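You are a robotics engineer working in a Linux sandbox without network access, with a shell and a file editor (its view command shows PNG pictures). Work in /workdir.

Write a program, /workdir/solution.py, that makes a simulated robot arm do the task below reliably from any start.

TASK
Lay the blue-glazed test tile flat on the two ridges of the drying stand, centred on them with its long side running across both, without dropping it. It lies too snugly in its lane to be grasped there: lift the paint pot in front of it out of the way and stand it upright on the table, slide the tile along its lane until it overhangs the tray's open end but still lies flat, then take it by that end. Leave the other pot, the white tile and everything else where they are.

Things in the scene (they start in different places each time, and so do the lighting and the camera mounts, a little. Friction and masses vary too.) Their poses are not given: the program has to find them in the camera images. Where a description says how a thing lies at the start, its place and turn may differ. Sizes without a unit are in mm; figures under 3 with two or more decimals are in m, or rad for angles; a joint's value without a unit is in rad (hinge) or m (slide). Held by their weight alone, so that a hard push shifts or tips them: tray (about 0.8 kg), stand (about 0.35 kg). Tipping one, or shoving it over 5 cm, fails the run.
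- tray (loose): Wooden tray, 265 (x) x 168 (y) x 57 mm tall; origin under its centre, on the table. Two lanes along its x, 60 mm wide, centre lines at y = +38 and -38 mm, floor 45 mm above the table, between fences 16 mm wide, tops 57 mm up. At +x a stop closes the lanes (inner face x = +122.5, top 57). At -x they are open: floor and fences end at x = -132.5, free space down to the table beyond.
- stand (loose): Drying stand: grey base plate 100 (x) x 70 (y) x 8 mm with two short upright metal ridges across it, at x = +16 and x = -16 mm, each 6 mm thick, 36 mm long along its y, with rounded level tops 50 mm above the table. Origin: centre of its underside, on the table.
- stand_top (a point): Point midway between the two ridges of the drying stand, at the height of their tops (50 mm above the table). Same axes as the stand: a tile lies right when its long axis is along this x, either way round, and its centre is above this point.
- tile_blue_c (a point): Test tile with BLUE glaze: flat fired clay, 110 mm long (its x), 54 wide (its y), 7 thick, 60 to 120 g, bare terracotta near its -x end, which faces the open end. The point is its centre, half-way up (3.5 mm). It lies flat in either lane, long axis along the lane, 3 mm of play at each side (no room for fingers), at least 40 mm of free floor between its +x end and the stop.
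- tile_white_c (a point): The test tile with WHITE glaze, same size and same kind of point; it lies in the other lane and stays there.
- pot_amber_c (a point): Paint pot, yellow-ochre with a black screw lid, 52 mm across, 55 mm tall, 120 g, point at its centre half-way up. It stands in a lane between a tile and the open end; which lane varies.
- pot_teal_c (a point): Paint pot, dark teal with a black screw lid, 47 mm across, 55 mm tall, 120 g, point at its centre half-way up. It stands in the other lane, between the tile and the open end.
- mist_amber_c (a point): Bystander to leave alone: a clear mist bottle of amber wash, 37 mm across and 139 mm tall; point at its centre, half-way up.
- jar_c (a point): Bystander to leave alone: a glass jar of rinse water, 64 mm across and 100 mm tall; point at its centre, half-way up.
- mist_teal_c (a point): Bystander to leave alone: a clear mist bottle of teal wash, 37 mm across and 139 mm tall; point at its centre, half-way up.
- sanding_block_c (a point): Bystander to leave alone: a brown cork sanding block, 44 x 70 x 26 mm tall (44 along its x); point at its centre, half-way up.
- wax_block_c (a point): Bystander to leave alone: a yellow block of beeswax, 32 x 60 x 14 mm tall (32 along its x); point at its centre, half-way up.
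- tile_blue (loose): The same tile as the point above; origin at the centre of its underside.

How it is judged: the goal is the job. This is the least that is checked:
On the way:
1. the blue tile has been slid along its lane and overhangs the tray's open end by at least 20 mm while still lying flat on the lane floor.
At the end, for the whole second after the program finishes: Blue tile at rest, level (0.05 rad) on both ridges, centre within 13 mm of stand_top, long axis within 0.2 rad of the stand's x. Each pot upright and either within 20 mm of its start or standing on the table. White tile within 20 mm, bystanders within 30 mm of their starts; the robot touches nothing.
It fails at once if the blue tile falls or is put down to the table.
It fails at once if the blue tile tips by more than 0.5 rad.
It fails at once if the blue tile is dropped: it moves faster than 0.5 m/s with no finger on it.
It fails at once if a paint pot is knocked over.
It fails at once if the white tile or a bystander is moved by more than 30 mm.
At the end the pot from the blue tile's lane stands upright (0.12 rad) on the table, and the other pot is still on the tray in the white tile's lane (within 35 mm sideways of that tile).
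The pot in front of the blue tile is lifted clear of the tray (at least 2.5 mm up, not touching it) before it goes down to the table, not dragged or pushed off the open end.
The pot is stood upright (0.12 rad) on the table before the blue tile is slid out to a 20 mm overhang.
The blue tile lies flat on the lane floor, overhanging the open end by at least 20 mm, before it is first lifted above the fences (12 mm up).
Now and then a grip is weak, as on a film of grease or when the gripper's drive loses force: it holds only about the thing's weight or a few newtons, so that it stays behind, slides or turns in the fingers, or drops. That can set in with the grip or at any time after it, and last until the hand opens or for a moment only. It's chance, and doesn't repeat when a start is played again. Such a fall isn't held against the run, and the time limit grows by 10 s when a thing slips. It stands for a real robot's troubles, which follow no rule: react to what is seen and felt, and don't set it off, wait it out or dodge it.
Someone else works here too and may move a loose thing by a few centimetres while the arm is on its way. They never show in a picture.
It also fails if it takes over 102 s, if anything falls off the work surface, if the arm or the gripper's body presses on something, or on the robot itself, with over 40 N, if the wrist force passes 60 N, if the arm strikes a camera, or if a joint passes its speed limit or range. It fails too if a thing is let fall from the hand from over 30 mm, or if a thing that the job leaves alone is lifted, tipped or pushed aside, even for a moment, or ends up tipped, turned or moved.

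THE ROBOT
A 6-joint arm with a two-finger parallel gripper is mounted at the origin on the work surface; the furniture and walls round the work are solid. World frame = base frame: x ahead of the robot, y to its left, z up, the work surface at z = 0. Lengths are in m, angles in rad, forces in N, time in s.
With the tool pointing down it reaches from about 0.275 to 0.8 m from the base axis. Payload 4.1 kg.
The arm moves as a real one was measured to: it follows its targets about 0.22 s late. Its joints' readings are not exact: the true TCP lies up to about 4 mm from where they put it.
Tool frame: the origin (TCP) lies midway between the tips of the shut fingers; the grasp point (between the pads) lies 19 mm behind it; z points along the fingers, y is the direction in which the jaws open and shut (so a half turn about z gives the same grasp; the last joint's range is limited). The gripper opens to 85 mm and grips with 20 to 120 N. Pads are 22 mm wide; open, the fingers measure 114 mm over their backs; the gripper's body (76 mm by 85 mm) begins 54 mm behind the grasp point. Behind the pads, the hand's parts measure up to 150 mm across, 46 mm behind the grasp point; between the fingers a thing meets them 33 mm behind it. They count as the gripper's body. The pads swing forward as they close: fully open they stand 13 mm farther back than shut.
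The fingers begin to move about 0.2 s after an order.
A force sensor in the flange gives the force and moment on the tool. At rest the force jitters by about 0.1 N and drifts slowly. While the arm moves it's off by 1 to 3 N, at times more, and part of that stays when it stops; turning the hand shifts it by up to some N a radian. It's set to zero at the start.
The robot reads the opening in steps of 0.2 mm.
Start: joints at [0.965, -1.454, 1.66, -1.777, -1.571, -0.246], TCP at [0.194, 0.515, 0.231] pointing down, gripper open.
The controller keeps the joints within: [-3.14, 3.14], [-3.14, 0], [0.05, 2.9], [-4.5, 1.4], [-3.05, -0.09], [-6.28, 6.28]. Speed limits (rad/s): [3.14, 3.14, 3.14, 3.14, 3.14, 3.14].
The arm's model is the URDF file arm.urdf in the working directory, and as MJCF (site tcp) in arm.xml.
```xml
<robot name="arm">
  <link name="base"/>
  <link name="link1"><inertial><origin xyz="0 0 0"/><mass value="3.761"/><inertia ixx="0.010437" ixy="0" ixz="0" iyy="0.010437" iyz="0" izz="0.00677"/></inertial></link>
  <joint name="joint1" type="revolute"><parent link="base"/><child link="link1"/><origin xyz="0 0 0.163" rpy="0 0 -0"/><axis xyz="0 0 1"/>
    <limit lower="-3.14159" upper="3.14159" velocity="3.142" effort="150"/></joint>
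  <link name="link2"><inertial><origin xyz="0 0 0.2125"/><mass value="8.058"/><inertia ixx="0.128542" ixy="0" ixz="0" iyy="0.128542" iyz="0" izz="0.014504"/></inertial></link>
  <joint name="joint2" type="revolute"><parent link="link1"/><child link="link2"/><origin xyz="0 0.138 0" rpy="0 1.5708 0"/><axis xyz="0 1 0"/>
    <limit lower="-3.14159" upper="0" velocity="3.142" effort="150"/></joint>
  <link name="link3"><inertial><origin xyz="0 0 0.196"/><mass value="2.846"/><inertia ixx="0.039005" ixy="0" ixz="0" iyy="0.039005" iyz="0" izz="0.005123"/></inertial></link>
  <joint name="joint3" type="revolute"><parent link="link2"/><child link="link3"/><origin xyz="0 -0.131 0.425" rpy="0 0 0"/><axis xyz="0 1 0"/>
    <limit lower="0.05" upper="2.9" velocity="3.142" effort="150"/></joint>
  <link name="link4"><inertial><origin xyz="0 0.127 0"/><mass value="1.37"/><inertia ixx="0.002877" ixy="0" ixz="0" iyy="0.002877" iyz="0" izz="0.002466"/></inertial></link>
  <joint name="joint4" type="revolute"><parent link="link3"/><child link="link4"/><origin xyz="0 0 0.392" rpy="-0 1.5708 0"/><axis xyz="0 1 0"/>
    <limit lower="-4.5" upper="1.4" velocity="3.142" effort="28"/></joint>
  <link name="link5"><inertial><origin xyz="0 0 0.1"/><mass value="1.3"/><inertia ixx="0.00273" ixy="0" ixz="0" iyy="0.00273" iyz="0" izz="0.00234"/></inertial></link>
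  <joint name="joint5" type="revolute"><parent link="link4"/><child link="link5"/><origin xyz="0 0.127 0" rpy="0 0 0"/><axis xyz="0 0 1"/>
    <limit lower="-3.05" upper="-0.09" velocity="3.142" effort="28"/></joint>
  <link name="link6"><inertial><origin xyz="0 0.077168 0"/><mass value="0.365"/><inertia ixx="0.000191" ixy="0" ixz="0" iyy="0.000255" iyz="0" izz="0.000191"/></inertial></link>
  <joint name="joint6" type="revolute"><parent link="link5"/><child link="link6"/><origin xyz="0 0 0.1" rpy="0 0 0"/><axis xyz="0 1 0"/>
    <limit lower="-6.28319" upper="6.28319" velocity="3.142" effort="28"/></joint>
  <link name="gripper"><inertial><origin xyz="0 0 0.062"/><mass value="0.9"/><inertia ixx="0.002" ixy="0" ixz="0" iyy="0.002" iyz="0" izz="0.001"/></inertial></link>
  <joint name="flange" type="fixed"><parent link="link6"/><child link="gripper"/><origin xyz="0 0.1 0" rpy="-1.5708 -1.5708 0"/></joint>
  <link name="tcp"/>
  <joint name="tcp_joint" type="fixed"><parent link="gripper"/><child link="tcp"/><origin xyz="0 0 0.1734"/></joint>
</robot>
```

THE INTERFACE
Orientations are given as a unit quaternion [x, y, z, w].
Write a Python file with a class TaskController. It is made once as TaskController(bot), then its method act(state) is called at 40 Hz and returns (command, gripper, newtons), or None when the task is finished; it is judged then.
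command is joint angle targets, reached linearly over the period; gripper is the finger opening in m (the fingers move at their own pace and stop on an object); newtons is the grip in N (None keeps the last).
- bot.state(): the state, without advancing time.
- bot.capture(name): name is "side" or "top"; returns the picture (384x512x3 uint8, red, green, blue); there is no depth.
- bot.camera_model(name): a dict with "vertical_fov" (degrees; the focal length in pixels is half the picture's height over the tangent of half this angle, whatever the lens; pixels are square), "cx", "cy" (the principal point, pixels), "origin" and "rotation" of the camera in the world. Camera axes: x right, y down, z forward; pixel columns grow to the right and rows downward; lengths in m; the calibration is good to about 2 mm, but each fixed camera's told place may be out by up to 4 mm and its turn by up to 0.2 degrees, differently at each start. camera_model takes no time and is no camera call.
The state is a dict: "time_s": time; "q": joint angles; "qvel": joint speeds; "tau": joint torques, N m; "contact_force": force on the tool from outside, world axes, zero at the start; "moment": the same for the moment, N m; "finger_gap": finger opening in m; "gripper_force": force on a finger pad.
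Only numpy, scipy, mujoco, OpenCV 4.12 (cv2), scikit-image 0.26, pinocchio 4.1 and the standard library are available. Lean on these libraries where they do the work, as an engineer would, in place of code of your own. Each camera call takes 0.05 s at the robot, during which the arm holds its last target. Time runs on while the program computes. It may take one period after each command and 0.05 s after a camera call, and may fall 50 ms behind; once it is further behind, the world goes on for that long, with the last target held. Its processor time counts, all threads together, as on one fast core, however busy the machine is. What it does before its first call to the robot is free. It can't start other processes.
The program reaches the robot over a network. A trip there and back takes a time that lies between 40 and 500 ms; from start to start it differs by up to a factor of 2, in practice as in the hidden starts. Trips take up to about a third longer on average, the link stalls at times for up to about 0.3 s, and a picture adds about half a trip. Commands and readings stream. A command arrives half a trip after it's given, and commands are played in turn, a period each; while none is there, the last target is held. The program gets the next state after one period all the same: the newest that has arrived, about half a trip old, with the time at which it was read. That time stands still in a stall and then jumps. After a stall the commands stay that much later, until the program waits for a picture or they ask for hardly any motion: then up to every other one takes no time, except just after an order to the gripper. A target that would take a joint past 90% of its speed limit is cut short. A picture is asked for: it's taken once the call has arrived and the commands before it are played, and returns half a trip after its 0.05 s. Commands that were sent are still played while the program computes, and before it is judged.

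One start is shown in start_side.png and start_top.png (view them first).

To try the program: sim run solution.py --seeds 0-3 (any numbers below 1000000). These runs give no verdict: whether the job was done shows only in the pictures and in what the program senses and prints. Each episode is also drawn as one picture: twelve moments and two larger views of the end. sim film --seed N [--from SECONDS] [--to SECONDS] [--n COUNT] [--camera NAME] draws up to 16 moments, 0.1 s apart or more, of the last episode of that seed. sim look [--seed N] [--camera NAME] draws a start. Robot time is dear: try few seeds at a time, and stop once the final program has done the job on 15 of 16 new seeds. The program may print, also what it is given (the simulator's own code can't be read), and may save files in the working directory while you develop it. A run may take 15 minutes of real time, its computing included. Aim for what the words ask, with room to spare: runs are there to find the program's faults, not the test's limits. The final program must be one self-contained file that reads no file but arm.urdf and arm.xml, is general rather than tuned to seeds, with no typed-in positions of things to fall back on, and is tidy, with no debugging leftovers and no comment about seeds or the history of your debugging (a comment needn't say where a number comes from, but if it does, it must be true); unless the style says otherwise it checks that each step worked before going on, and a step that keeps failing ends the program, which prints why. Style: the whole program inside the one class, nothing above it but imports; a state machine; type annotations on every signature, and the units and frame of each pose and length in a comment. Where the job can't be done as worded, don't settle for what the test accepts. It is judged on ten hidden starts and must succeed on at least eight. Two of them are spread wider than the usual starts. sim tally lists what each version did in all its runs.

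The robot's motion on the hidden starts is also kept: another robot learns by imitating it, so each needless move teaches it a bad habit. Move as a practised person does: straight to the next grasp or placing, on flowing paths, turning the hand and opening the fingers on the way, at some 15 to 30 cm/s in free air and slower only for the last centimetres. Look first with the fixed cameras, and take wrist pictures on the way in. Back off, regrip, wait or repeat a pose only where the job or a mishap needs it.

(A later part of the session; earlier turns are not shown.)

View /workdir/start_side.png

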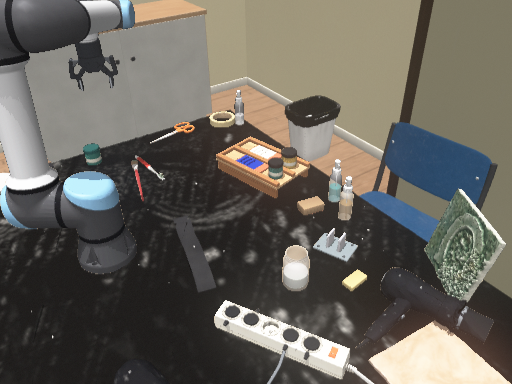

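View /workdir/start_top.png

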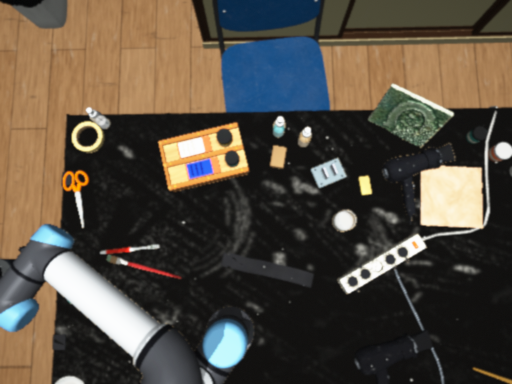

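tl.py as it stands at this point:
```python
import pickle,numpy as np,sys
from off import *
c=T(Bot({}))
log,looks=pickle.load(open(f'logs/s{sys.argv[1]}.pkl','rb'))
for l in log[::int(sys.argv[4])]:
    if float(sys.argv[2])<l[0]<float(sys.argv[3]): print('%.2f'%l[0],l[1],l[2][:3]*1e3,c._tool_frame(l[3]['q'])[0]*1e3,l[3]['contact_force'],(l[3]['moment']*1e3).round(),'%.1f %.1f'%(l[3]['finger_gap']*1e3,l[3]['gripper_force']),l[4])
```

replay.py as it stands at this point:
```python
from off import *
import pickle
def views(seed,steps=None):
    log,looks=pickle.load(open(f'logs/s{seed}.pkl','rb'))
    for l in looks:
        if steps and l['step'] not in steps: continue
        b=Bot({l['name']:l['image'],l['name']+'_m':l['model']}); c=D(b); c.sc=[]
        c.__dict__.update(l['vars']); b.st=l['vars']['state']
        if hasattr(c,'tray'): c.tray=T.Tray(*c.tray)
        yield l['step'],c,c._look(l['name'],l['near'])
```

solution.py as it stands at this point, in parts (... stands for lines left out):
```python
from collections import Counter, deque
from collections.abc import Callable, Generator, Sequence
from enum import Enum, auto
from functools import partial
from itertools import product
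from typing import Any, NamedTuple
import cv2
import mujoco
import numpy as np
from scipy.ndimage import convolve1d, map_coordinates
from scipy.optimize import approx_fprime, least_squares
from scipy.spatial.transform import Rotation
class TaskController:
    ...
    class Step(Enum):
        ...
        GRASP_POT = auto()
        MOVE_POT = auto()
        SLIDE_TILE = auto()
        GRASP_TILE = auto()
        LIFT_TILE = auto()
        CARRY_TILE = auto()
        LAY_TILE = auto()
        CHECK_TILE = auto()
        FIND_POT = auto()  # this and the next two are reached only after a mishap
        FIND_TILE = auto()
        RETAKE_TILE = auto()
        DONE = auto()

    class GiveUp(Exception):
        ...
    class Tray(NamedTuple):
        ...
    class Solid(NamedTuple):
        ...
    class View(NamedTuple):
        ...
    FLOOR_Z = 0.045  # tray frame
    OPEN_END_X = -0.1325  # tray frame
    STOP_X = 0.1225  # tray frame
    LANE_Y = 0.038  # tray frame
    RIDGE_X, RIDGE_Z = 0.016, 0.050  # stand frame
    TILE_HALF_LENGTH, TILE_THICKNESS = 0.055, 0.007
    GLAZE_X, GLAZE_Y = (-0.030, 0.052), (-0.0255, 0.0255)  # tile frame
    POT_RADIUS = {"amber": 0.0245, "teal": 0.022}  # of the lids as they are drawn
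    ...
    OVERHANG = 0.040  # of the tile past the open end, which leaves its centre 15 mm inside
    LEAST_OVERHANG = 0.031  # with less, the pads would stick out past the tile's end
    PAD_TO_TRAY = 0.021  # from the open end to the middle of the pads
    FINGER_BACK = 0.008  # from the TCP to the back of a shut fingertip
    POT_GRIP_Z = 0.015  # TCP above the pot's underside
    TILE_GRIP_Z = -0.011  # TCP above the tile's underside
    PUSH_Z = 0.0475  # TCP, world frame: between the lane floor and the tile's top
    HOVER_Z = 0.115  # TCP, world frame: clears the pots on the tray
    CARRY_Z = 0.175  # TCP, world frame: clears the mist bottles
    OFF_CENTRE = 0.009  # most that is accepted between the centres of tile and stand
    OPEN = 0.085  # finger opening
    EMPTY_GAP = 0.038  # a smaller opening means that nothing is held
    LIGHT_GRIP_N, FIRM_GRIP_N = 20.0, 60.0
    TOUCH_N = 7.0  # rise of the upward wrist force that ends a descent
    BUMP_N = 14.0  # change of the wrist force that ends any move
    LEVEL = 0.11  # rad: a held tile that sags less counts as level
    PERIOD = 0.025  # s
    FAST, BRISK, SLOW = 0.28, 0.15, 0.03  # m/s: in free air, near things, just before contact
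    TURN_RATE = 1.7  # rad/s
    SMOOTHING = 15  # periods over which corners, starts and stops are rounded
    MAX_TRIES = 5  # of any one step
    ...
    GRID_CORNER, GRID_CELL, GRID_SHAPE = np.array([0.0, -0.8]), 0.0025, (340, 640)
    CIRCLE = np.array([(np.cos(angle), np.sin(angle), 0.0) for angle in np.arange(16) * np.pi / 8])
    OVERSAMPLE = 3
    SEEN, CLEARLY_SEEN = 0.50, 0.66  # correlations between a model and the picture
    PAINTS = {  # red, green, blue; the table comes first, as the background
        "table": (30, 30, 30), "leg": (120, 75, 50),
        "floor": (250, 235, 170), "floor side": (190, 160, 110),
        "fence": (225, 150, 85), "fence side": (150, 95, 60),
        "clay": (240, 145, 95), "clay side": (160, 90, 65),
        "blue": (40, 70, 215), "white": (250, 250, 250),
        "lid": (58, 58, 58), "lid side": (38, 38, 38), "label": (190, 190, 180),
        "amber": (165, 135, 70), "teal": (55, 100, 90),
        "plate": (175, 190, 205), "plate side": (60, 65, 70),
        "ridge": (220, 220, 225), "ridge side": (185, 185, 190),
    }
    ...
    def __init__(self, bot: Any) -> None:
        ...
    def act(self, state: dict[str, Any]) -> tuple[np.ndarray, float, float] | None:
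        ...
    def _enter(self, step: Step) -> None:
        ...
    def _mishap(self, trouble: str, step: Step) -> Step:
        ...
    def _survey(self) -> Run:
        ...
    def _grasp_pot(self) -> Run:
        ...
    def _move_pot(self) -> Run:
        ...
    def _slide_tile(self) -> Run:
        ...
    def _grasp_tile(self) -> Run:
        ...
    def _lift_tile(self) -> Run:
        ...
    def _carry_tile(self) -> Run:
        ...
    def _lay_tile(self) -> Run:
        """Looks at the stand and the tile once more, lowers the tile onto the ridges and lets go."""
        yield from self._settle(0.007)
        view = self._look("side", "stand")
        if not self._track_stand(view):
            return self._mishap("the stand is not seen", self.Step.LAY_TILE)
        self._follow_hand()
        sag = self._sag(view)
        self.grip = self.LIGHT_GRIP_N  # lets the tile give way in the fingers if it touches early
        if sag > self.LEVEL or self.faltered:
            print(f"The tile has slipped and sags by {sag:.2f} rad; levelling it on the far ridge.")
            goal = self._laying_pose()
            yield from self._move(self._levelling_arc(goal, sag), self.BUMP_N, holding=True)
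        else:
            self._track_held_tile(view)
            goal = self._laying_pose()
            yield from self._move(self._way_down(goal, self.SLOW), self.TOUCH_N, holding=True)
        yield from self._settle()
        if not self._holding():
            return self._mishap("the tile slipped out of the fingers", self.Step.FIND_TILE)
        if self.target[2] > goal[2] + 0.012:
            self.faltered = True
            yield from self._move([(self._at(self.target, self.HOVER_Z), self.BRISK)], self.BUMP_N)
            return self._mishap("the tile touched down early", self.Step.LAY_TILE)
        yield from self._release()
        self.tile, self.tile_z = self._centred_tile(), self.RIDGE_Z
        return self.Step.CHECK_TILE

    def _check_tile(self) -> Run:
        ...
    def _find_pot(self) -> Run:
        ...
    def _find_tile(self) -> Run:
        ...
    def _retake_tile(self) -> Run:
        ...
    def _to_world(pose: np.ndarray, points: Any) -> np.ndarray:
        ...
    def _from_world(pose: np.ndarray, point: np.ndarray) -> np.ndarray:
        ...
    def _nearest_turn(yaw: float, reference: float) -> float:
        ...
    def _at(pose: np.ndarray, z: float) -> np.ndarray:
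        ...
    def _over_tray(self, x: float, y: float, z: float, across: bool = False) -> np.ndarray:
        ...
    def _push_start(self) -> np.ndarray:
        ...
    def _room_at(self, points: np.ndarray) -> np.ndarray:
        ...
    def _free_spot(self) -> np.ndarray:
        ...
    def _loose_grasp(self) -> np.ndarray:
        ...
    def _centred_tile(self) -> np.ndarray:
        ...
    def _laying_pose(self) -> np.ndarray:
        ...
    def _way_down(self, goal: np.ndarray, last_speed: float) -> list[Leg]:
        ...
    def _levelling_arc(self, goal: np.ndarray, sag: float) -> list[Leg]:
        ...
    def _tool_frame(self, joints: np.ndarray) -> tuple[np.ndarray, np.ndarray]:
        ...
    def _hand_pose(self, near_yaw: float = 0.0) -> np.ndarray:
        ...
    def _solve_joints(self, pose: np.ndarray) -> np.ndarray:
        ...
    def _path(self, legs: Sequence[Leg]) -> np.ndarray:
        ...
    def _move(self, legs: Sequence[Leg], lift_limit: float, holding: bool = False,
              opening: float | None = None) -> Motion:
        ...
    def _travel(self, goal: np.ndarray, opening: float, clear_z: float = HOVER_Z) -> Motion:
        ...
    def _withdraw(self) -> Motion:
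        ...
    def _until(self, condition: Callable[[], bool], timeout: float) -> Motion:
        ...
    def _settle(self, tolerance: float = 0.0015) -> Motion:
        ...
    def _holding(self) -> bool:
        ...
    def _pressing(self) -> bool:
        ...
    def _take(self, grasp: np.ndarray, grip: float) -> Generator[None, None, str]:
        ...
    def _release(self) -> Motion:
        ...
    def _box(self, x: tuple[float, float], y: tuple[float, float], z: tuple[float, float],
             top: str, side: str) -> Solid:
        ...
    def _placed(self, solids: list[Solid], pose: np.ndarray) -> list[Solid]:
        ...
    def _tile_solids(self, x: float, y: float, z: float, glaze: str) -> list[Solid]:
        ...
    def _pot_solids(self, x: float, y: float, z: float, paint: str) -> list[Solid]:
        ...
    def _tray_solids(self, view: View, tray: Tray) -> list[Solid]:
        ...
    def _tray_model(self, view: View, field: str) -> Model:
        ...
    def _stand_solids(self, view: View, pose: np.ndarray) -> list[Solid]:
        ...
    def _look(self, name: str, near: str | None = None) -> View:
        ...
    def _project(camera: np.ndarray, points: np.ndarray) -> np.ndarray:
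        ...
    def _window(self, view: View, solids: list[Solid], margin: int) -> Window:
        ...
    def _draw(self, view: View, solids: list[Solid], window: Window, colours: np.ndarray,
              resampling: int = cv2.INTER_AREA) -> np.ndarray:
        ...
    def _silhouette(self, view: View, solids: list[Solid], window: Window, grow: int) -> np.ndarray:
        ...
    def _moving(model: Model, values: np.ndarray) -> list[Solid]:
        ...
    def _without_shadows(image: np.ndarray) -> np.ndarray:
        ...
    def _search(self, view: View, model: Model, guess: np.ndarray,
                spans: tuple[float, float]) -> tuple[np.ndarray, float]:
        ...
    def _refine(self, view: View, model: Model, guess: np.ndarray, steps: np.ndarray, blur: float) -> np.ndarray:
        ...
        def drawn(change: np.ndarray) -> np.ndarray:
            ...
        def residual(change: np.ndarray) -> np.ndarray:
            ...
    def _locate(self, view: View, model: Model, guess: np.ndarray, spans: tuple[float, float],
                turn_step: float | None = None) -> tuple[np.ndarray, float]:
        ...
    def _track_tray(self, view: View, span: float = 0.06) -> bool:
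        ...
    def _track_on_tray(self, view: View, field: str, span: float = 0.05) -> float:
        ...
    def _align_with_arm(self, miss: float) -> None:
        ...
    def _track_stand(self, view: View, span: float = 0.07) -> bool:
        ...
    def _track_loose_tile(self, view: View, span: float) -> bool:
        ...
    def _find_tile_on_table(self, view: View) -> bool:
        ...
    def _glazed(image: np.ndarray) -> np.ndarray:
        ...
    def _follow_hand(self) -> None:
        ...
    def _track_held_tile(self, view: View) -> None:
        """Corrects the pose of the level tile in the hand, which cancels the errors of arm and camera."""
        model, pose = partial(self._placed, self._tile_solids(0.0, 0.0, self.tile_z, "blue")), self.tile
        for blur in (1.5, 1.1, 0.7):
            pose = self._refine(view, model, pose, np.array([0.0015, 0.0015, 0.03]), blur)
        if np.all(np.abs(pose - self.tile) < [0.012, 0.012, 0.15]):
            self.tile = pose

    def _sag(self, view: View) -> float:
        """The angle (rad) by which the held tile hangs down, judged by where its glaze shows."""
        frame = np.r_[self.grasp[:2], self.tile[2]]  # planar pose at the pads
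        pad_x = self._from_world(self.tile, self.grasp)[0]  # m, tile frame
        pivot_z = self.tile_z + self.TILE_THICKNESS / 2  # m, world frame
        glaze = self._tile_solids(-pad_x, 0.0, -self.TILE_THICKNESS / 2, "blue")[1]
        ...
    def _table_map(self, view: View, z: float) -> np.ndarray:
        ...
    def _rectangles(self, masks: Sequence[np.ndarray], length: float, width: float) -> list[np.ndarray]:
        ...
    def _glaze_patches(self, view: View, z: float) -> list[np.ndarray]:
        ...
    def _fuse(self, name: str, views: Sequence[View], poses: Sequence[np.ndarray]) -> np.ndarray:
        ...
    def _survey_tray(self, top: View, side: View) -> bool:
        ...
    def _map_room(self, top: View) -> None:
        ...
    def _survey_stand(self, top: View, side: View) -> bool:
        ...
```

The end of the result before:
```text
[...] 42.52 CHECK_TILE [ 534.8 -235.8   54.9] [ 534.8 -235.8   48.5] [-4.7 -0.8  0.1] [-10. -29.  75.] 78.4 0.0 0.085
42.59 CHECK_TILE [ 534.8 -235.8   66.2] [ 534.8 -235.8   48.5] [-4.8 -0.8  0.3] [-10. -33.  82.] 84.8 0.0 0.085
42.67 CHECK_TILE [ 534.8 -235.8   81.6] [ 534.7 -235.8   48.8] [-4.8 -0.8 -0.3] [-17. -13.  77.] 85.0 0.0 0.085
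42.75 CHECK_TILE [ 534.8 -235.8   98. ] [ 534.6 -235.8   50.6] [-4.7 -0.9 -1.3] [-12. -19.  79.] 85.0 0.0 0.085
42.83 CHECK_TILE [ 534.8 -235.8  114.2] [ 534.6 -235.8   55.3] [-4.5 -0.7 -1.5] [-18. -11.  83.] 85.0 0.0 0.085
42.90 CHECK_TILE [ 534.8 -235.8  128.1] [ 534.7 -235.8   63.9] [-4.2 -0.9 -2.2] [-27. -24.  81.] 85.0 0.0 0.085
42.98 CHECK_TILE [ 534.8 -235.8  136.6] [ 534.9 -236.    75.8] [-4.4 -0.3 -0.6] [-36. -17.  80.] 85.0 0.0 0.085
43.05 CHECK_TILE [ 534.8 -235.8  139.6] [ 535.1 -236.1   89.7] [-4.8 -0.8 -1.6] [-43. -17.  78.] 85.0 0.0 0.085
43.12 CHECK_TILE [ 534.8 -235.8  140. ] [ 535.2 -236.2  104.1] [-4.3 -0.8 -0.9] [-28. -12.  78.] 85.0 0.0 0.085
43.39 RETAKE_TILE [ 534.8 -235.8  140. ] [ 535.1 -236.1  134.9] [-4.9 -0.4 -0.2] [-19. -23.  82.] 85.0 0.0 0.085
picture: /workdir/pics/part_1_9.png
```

```bash
cd /workdir; python tl.py 9 9 17 6 | cut -c1-140; cat > t7.py <<'E'
from replay import *
vis=[]
for st,c,v in views(sys.argv[1],['LAY_TILE','LIFT_TILE']):
    c._follow_hand(); p=c.tile.copy(); c._track_held_tile(v); print(st,p*1e3,(c.tile-p)*1e3,c.tile_z,c._from_world(p,c.grasp)*1e3)
    sos=[c._placed(c._tile_solids(0,0,c.tile_z,'blue'),q) for q in (p,c.tile)]; w=c._window(v,sos[0],10)
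    im=cv2.resize(v.image[w],None,fx=8,fy=8,interpolation=cv2.INTER_NEAREST)
    for so,col in zip(sos,((0,255,0),(255,0,255))):
        for s_ in so:
            px=(c._project(v.camera,s_.corners[4:])-[w[1].start,w[0].start]+.5)*8; cv2.polylines(im,[px.astype('i4')],True,col,1)
    vis.append(cv2.resize(im,(480,420)))
cv2.imwrite('a.png',np.hstack(vis)[...,::-1])
E
python t7.py 9a
```

View /workdir/a.png

View /workdir/pics/part_1_9.png

```text
9.03 GRASP_POT [626.  117.8  60. ] [626.  117.8  65.3] [-2.2 -1.7 -0.5] [-3. -1. 44.] 85.0 0.0 0.0
9.18 GRASP_POT [626.  117.8  60. ] [626.  117.8  61.5] [-1.8 -1.7  0.5] [ 7. -1. 47.] 85.0 0.0 0.0
9.32 GRASP_POT [626.  117.8  60. ] [626.  117.8  60.4] [-1.9 -1.6  0.2] [ 4. -2. 52.] 75.0 0.0 0.0
9.47 GRASP_POT [626.  117.8  60. ] [626.  117.8  60.1] [-1.8 -1.8  0.1] [ -1. -15.  50.] 53.7 0.0 0.0
9.62 MOVE_POT [626.  117.8  62.7] [626.1 117.8  60.2] [-2.3 -1.8  2.7] [ 23. 143.  47.] 49.2 20.5 0.0
9.77 MOVE_POT [626.  117.8  78.9] [626.1 117.8  60.2] [-1.7 -2.  -0.5] [-19. -38.  48.] 49.4 9.3 0.0
9.93 MOVE_POT [626.  117.8 101.2] [625.9 117.7  63.2] [-1.9 -1.8 -1.5] [-49. -18.  47.] 49.6 6.0 0.0
10.07 MOVE_POT [624.5 117.5 122.9] [626.  117.7  75.7] [-2.1 -2.2 -1.5] [-52. -26.  53.] 49.6 5.2 0.0
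10.22 MOVE_POT [604.  113.3 134.2] [626.2 117.7  95. ] [-1.9 -1.6 -1.4] [-56. -39.  52.] 49.4 5.0 0.0
10.38 MOVE_POT [584.8 109.4 135. ] [623.7 117.2 115.3] [-0.4 -1.8 -0.5] [  23. -142.   39.] 29.6 0.0 0.0
10.53 MOVE_POT [584.8 109.4 135. ] [607.3 113.8 128.6] [-1.8 -2.2 -0.2] [-20.  34.  41.] 5.3 0.0 0.0
10.67 MOVE_POT [584.8 109.4 135. ] [592.6 110.9 133.3] [-2.  -2.1 -0.8] [-17.  60.  39.] 0.0 0.0 0.0
10.82 MOVE_POT [584.8 109.4 135. ] [586.9 109.8 134.7] [-1.5 -1.8 -0.1] [ 4.  5. 40.] 0.0 0.0 0.0
10.97 FIND_POT [584.8 109.4 135. ] [585.3 109.5 134.9] [-1.5 -1.8 -0.2] [-10.  -2.  45.] 0.0 0.0 0.085
11.12 FIND_POT [584.8 109.4 135. ] [584.9 109.4 134.9] [-1.5 -2.  -0.4] [ -5. -10.  48.] 0.0 0.0 0.085
11.27 FIND_POT [584.8 109.4 135.3] [584.8 109.4 135. ] [-1.7 -1.9 -0.4] [-13.  -1.  41.] 10.9 0.0 0.085
11.42 FIND_POT [584.8 109.4 138.4] [584.8 109.4 135. ] [-1.6 -2.  -0.2] [ 0.  0. 47.] 33.2 0.0 0.085
11.57 FIND_POT [584.8 109.4 140. ] [584.8 109.4 135.5] [-1.5 -2.2 -0.4] [ -4. -16.  54.] 56.9 0.0 0.085
11.97 GRASP_POT [589.  110.5 137.4] [584.8 109.4 139.7] [-2.  -2.3 -0.8] [ -6. -25.  59.] 85.0 0.0 0.085
12.12 GRASP_POT [611.7 116.7 123.6] [585.1 109.5 139.7] [-2.1 -1.8 -0.9] [-7.  4. 61.] 85.0 0.0 0.085
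12.28 GRASP_POT [625.2 120.4 115.4] [590.8 111.  136.6] [-2.  -2.3  0. ] [-7. -1. 56.] 85.0 0.0 0.085
12.68 GRASP_POT [625.8 120.6 114.9] [621.1 119.2 117.8] [-1.7 -2.  -0.3] [ 11. -58.  52.] 85.0 0.0 0.085
12.85 GRASP_POT [625.9 120.6 108.5] [624.6 120.2 115.6] [-2.4 -2.2 -0.3] [  1. -22.  58.] 85.0 0.0 0.085
13.00 GRASP_POT [626.  120.5  88.9] [625.5 120.5 114.5] [-2.3 -2.2  0.4] [  4. -17.  59.] 85.0 0.0 0.085
13.15 GRASP_POT [626.  120.5  71. ] [626.  120.5 107.4] [-2.3 -2.1  0.9] [ 7. -5. 51.] 85.0 0.0 0.085
13.30 GRASP_POT [626.  120.5  62.1] [626.2 120.6  91.6] [-1.9 -2.3  0.6] [  8. -10.  56.] 85.0 0.0 0.085
13.45 GRASP_POT [626.  120.5  60. ] [626.1 120.5  76.1] [-1.7 -1.7 -0.5] [  3. -17.  31.] 85.0 0.0 0.085
13.59 GRASP_POT [626.  120.5  60. ] [626.  120.5  66.4] [-1.9 -1.8 -0.6] [ -1. -29.  44.] 85.0 0.0 0.0
13.75 GRASP_POT [626.  120.5  60. ] [626.  120.5  61.7] [-1.6 -2.2 -0.3] [-0. -6. 57.] 85.0 0.0 0.0
13.89 GRASP_POT [626.  120.5  60. ] [626.  120.5  60.5] [-1.8 -2.2 -0. ] [  9. -15.  52.] 77.3 0.0 0.0
14.03 GRASP_POT [626.  120.5  60. ] [626.  120.5  60.1] [-1.6 -2.1 -0. ] [-3. -7. 66.] 57.3 0.0 0.0
14.18 MOVE_POT [626.  120.5  61.6] [626.1 120.6  60.2] [-2.2 -2.3  2.2] [ 30. 120.  57.] 49.2 20.5 0.0
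14.33 MOVE_POT [626.  120.5  75.4] [626.1 120.6  60.2] [-2.3 -2.2  2.5] [ 27. 141.  52.] 49.2 20.5 0.0
14.50 MOVE_POT [626.  120.5  97.5] [625.9 120.5  61.1] [-1.7 -2.3 -2.1] [ 1. -5. 49.] 49.2 20.9 0.0
14.65 MOVE_POT [625.3 120.4 119.6] [625.8 120.5  69.6] [-1.8 -2.2 -2.2] [-13. -24.  56.] 49.2 20.9 0.0
14.80 MOVE_POT [609.3 117.9 133.4] [626.1 120.5  87. ] [-1.9 -2.  -2.4] [-12. -34.  50.] 49.2 20.9 0.0
14.95 MOVE_POT [570.7 111.7 135. ] [625.5 120.4 107.6] [-0.9 -1.9 -1.8] [  3. -95.  47.] 49.2 20.9 0.0
15.10 MOVE_POT [529.2 105.  135. ] [615.4 118.7 124.5] [-0.1 -1.1 -1.4] [  18. -173.   42.] 49.2 20.9 0.0
15.25 MOVE_POT [488.   98.4 134.9] [587.9 114.2 132.4] [-0.6 -1.9 -1.5] [  7. -95.  45.] 49.2 20.9 0.0
15.40 MOVE_POT [458.   93.6 128.7] [550.6 108.1 135. ] [-1.4 -2.  -1.8] [  1. -39.  46.] 49.2 20.9 0.0
15.55 MOVE_POT [452.8  92.8 109. ] [510.6 101.5 135.7] [-1.8 -1.8 -1.5] [-18.  27.  32.] 49.2 20.9 0.0
15.70 MOVE_POT [452.7  92.8  86.5] [476.9  96.3 131.7] [-2.9 -2.4 -0.6] [-26. 176.  43.] 49.2 20.9 0.0
15.85 MOVE_POT [452.7  92.8  64. ] [460.4  93.8 117.6] [-2.4 -1.9 -0.2] [-20.  92.  42.] 49.2 20.9 0.0
16.00 MOVE_POT [452.7  92.8  41.8] [455.2  93.1  97.6] [-2.3 -1.7 -0.6] [ 1. 27. 48.] 49.2 20.9 0.0
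16.15 MOVE_POT [452.7  92.8  26.6] [453.7  92.8  75.8] [-2.  -2.  -1.1] [-6. -7. 47.] 49.2 20.9 0.0
16.30 MOVE_POT [452.7  92.8  20.9] [453.3  92.8  53.9] [-2.1 -1.7 -1.5] [-5. -7. 49.] 49.2 20.9 0.0
16.44 MOVE_POT [452.7  92.8  16.7] [452.9  92.8  36.7] [-1.7 -1.4 -1.6] [ -9. -14.  40.] 49.2 20.9 0.0
16.60 MOVE_POT [452.7  92.8  15.1] [452.7  92.8  25.6] [-1.6 -1.9 -1.6] [  0. -12.  58.] 49.2 20.9 0.0
16.75 MOVE_POT [452.7  92.8  15. ] [452.7  92.8  19.7] [-2.1 -1.9 -1.3] [  3. -12.  53.] 49.2 20.9 0.0
16.90 MOVE_POT [452.7  92.8  15. ] [452.6  92.8  16.5] [-1.7 -2.1 -1.2] [13. -3. 51.] 49.2 20.9 0.085
LIFT_TILE [ 634.6   86.4 1743. ] [ -6.8 -11.2 147.3] 0.06545237201645206 [-39.5   0. ]
LIFT_TILE [ 634.5   86.8 1743. ] [-2.8 -4.  10.3] 0.0651933256495389 [-40.  -0.]
LIFT_TILE [ 579.7 -139.3 1820.2] [  7.1  -4.7 -68.6] 0.02042360661082407 [0. 0.]
LAY_TILE [ 546.8 -232.9 1914.2] [11.   2.5 -7.9] 0.11763382674277317 [0. 0.]
```

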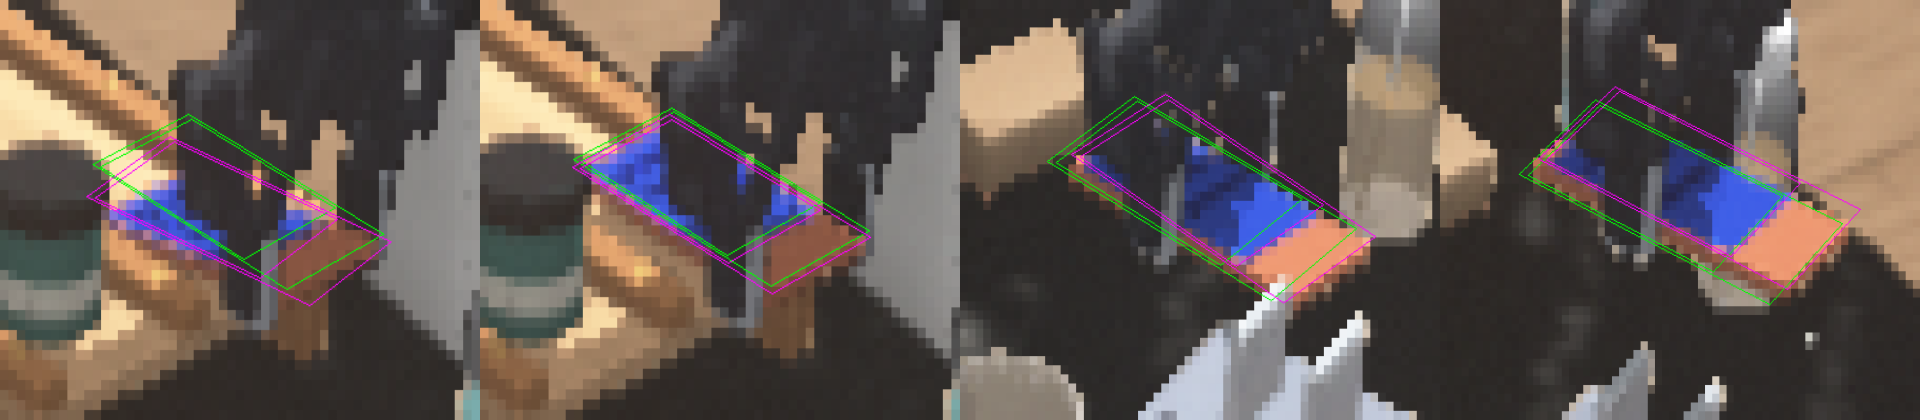

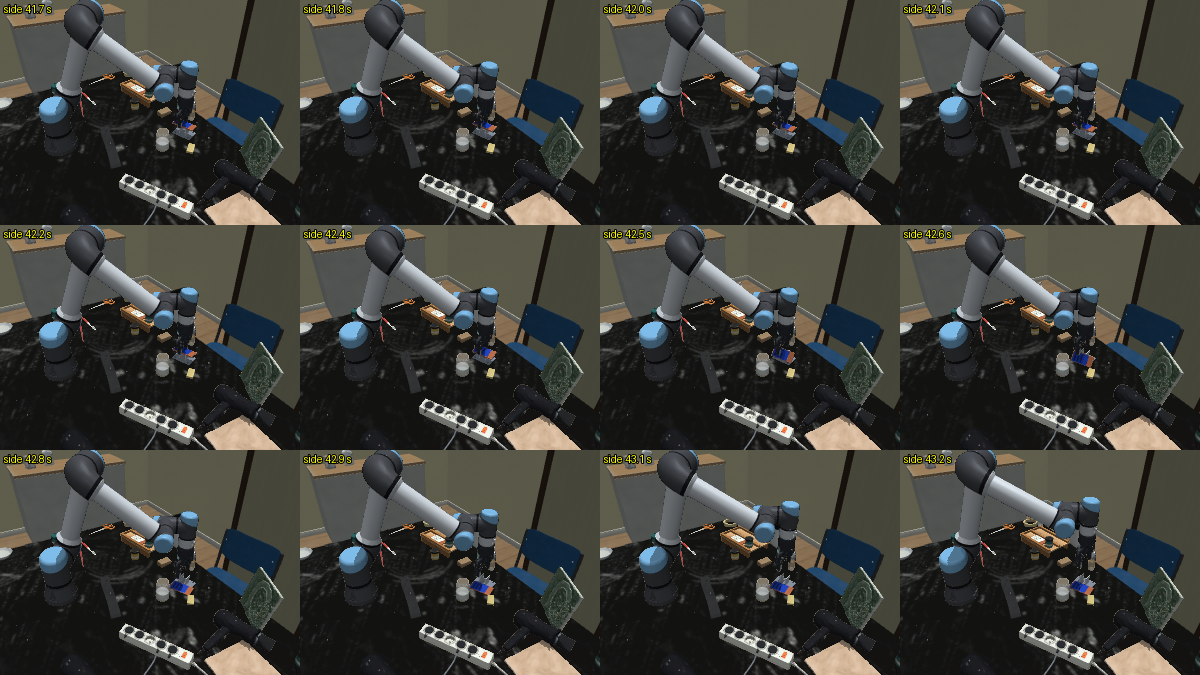

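```bash
cd /workdir; cp solution.py v2.py; python - <<'E'
s=open('solution.py').read()
def rep(a,b):
    global s
    assert s.count(a)==1,a
    s=s.replace(a,b)
rep('''        """Corrects the pose of the level tile in the hand, which cancels the errors of arm and camera."""
        model, pose = partial(self._placed, self._tile_solids(0.0, 0.0, self.tile_z, "blue")), self.tile
        for blur in (1.5, 1.1, 0.7):
            pose = self._refine(view, model, pose, np.array([0.0015, 0.0015, 0.03]), blur)
        if np.all(np.abs(pose - self.tile) < [0.012, 0.012, 0.15]):
            self.tile = pose
''','''        """Corrects the pose of the level tile in the hand, which cancels the errors of arm and camera.

        Only the glaze is fitted, since bare clay looks like much of what may be behind it.
        """
        glazed = self._glazed(view.image)
        colours = np.array([self.PAINTS["table"], self.PAINTS["blue"]], np.uint8)
        view = view._replace(image=colours[glazed.astype(int)])
        model, pose = partial(self._placed, self._tile_solids(0.0, 0.0, self.tile_z, "blue")[1:]), self.tile
        for blur in (1.5, 1.1, 0.7):
            pose = self._refine(view, model, pose, np.array([0.0015, 0.0015, 0.03]), blur)
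        most = np.array([0.006, 0.006, 0.08])  # m, m, rad: about what those errors can come to
        self.tile = self.tile + np.clip(pose - self.tile, -most, most)
''')
open('solution.py','w').write(s)
E
cat > t8.py <<'E'
from replay import *
import glob,v2,re
E=[]
for f in sorted(glob.glob('logs/s*.pkl')):
    s=f[6:-4]; V=list(views(s,['LAY_TILE','CHECK_TILE']))
    if len(V)<2: continue
    (_,c,v),(_,k,w)=V[-2:]
    c._track_stand(v); c._follow_hand(); p=c.tile.copy(); c._track_held_tile(v); d=c.tile-p
    k._track_loose_tile(w,.03); got=k.tile-k._centred_tile()
    # truth: where the tile was, relative to the hand at release
    log,_=pickle.load(open(f,'rb')); rel=[l for l in log if l[1]=='LAY_TILE'][-1][2]
    off=c._from_world(rel[[0,1,3]],k.tile); true=np.r_[c._to_world(c.grasp[[0,1,3]],[*off,0])[:2],k.tile[2]-rel[3]+c.grasp[3]]-p
    print(s,'fit',d*1e3,'true',true*1e3,'err',(d-true)*1e3,k.sc)
    if k.sc[0]>.7: E.append(np.r_[d-true,true]*1e3)
print(np.mean(E,0),np.std(E,0))
E
python t8.py
```

```text
0 fit [ -0.4   1.5 -15. ] true [-1.4  4.1 -8.1] err [ 1.  -2.6 -6.8] [0.89]
1 fit [-1.   5.9  9.4] true [-0.1  3.9 -8.7] err [-0.9  1.9 18.2] [0.83]
11 fit [ -1.1   6.  -80. ] true [  0.5   6.3 -60.3] err [ -1.6  -0.3 -19.7] [0.84]
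2 fit [ 2.3  6.  18. ] true [ 4.3  6.8 -1.4] err [-2.  -0.8 19.4] [0.86]
3 fit [-1.7  0.8  7. ] true [-1.2  1.1  9.1] err [-0.5 -0.4 -2.1] [0.86]
4 fit [ -2.7   6.  -49.2] true [ -1.    6.9 -35.9] err [ -1.8  -0.9 -13.3] [0.85]
5 fit [  0.1   6.  -51.6] true [ -0.5   4.7 -40.9] err [  0.6   1.3 -10.7] [0.84]
6 fit [ -0.    2.9 -16.2] true [  1.5   3.8 -14. ] err [-1.6 -0.9 -2.2] [0.9]
7 fit [2.2 3.4 9.7] true [  0.4   6.2 -27.4] err [ 1.7 -2.8 37.1] [0.84]
9 fit [  4.5   1.2 -80. ] true [11.   2.5 -7.9] err [ -6.6  -1.3 -72.1] [0.15, 0.17, 0.16, 0.16, 0.14, 0.11, 0.06]
9a fit [  4.5   1.2 -80. ] true [11.   2.5 -7.9] err [ -6.6  -1.3 -72.1] [0.15, 0.17, 0.16, 0.16, 0.14, 0.11, 0.06]
[ -0.6  -0.6   2.2   0.3   4.9 -20.8] [ 1.3  1.5 17.6  1.7  1.8 20.7]
```

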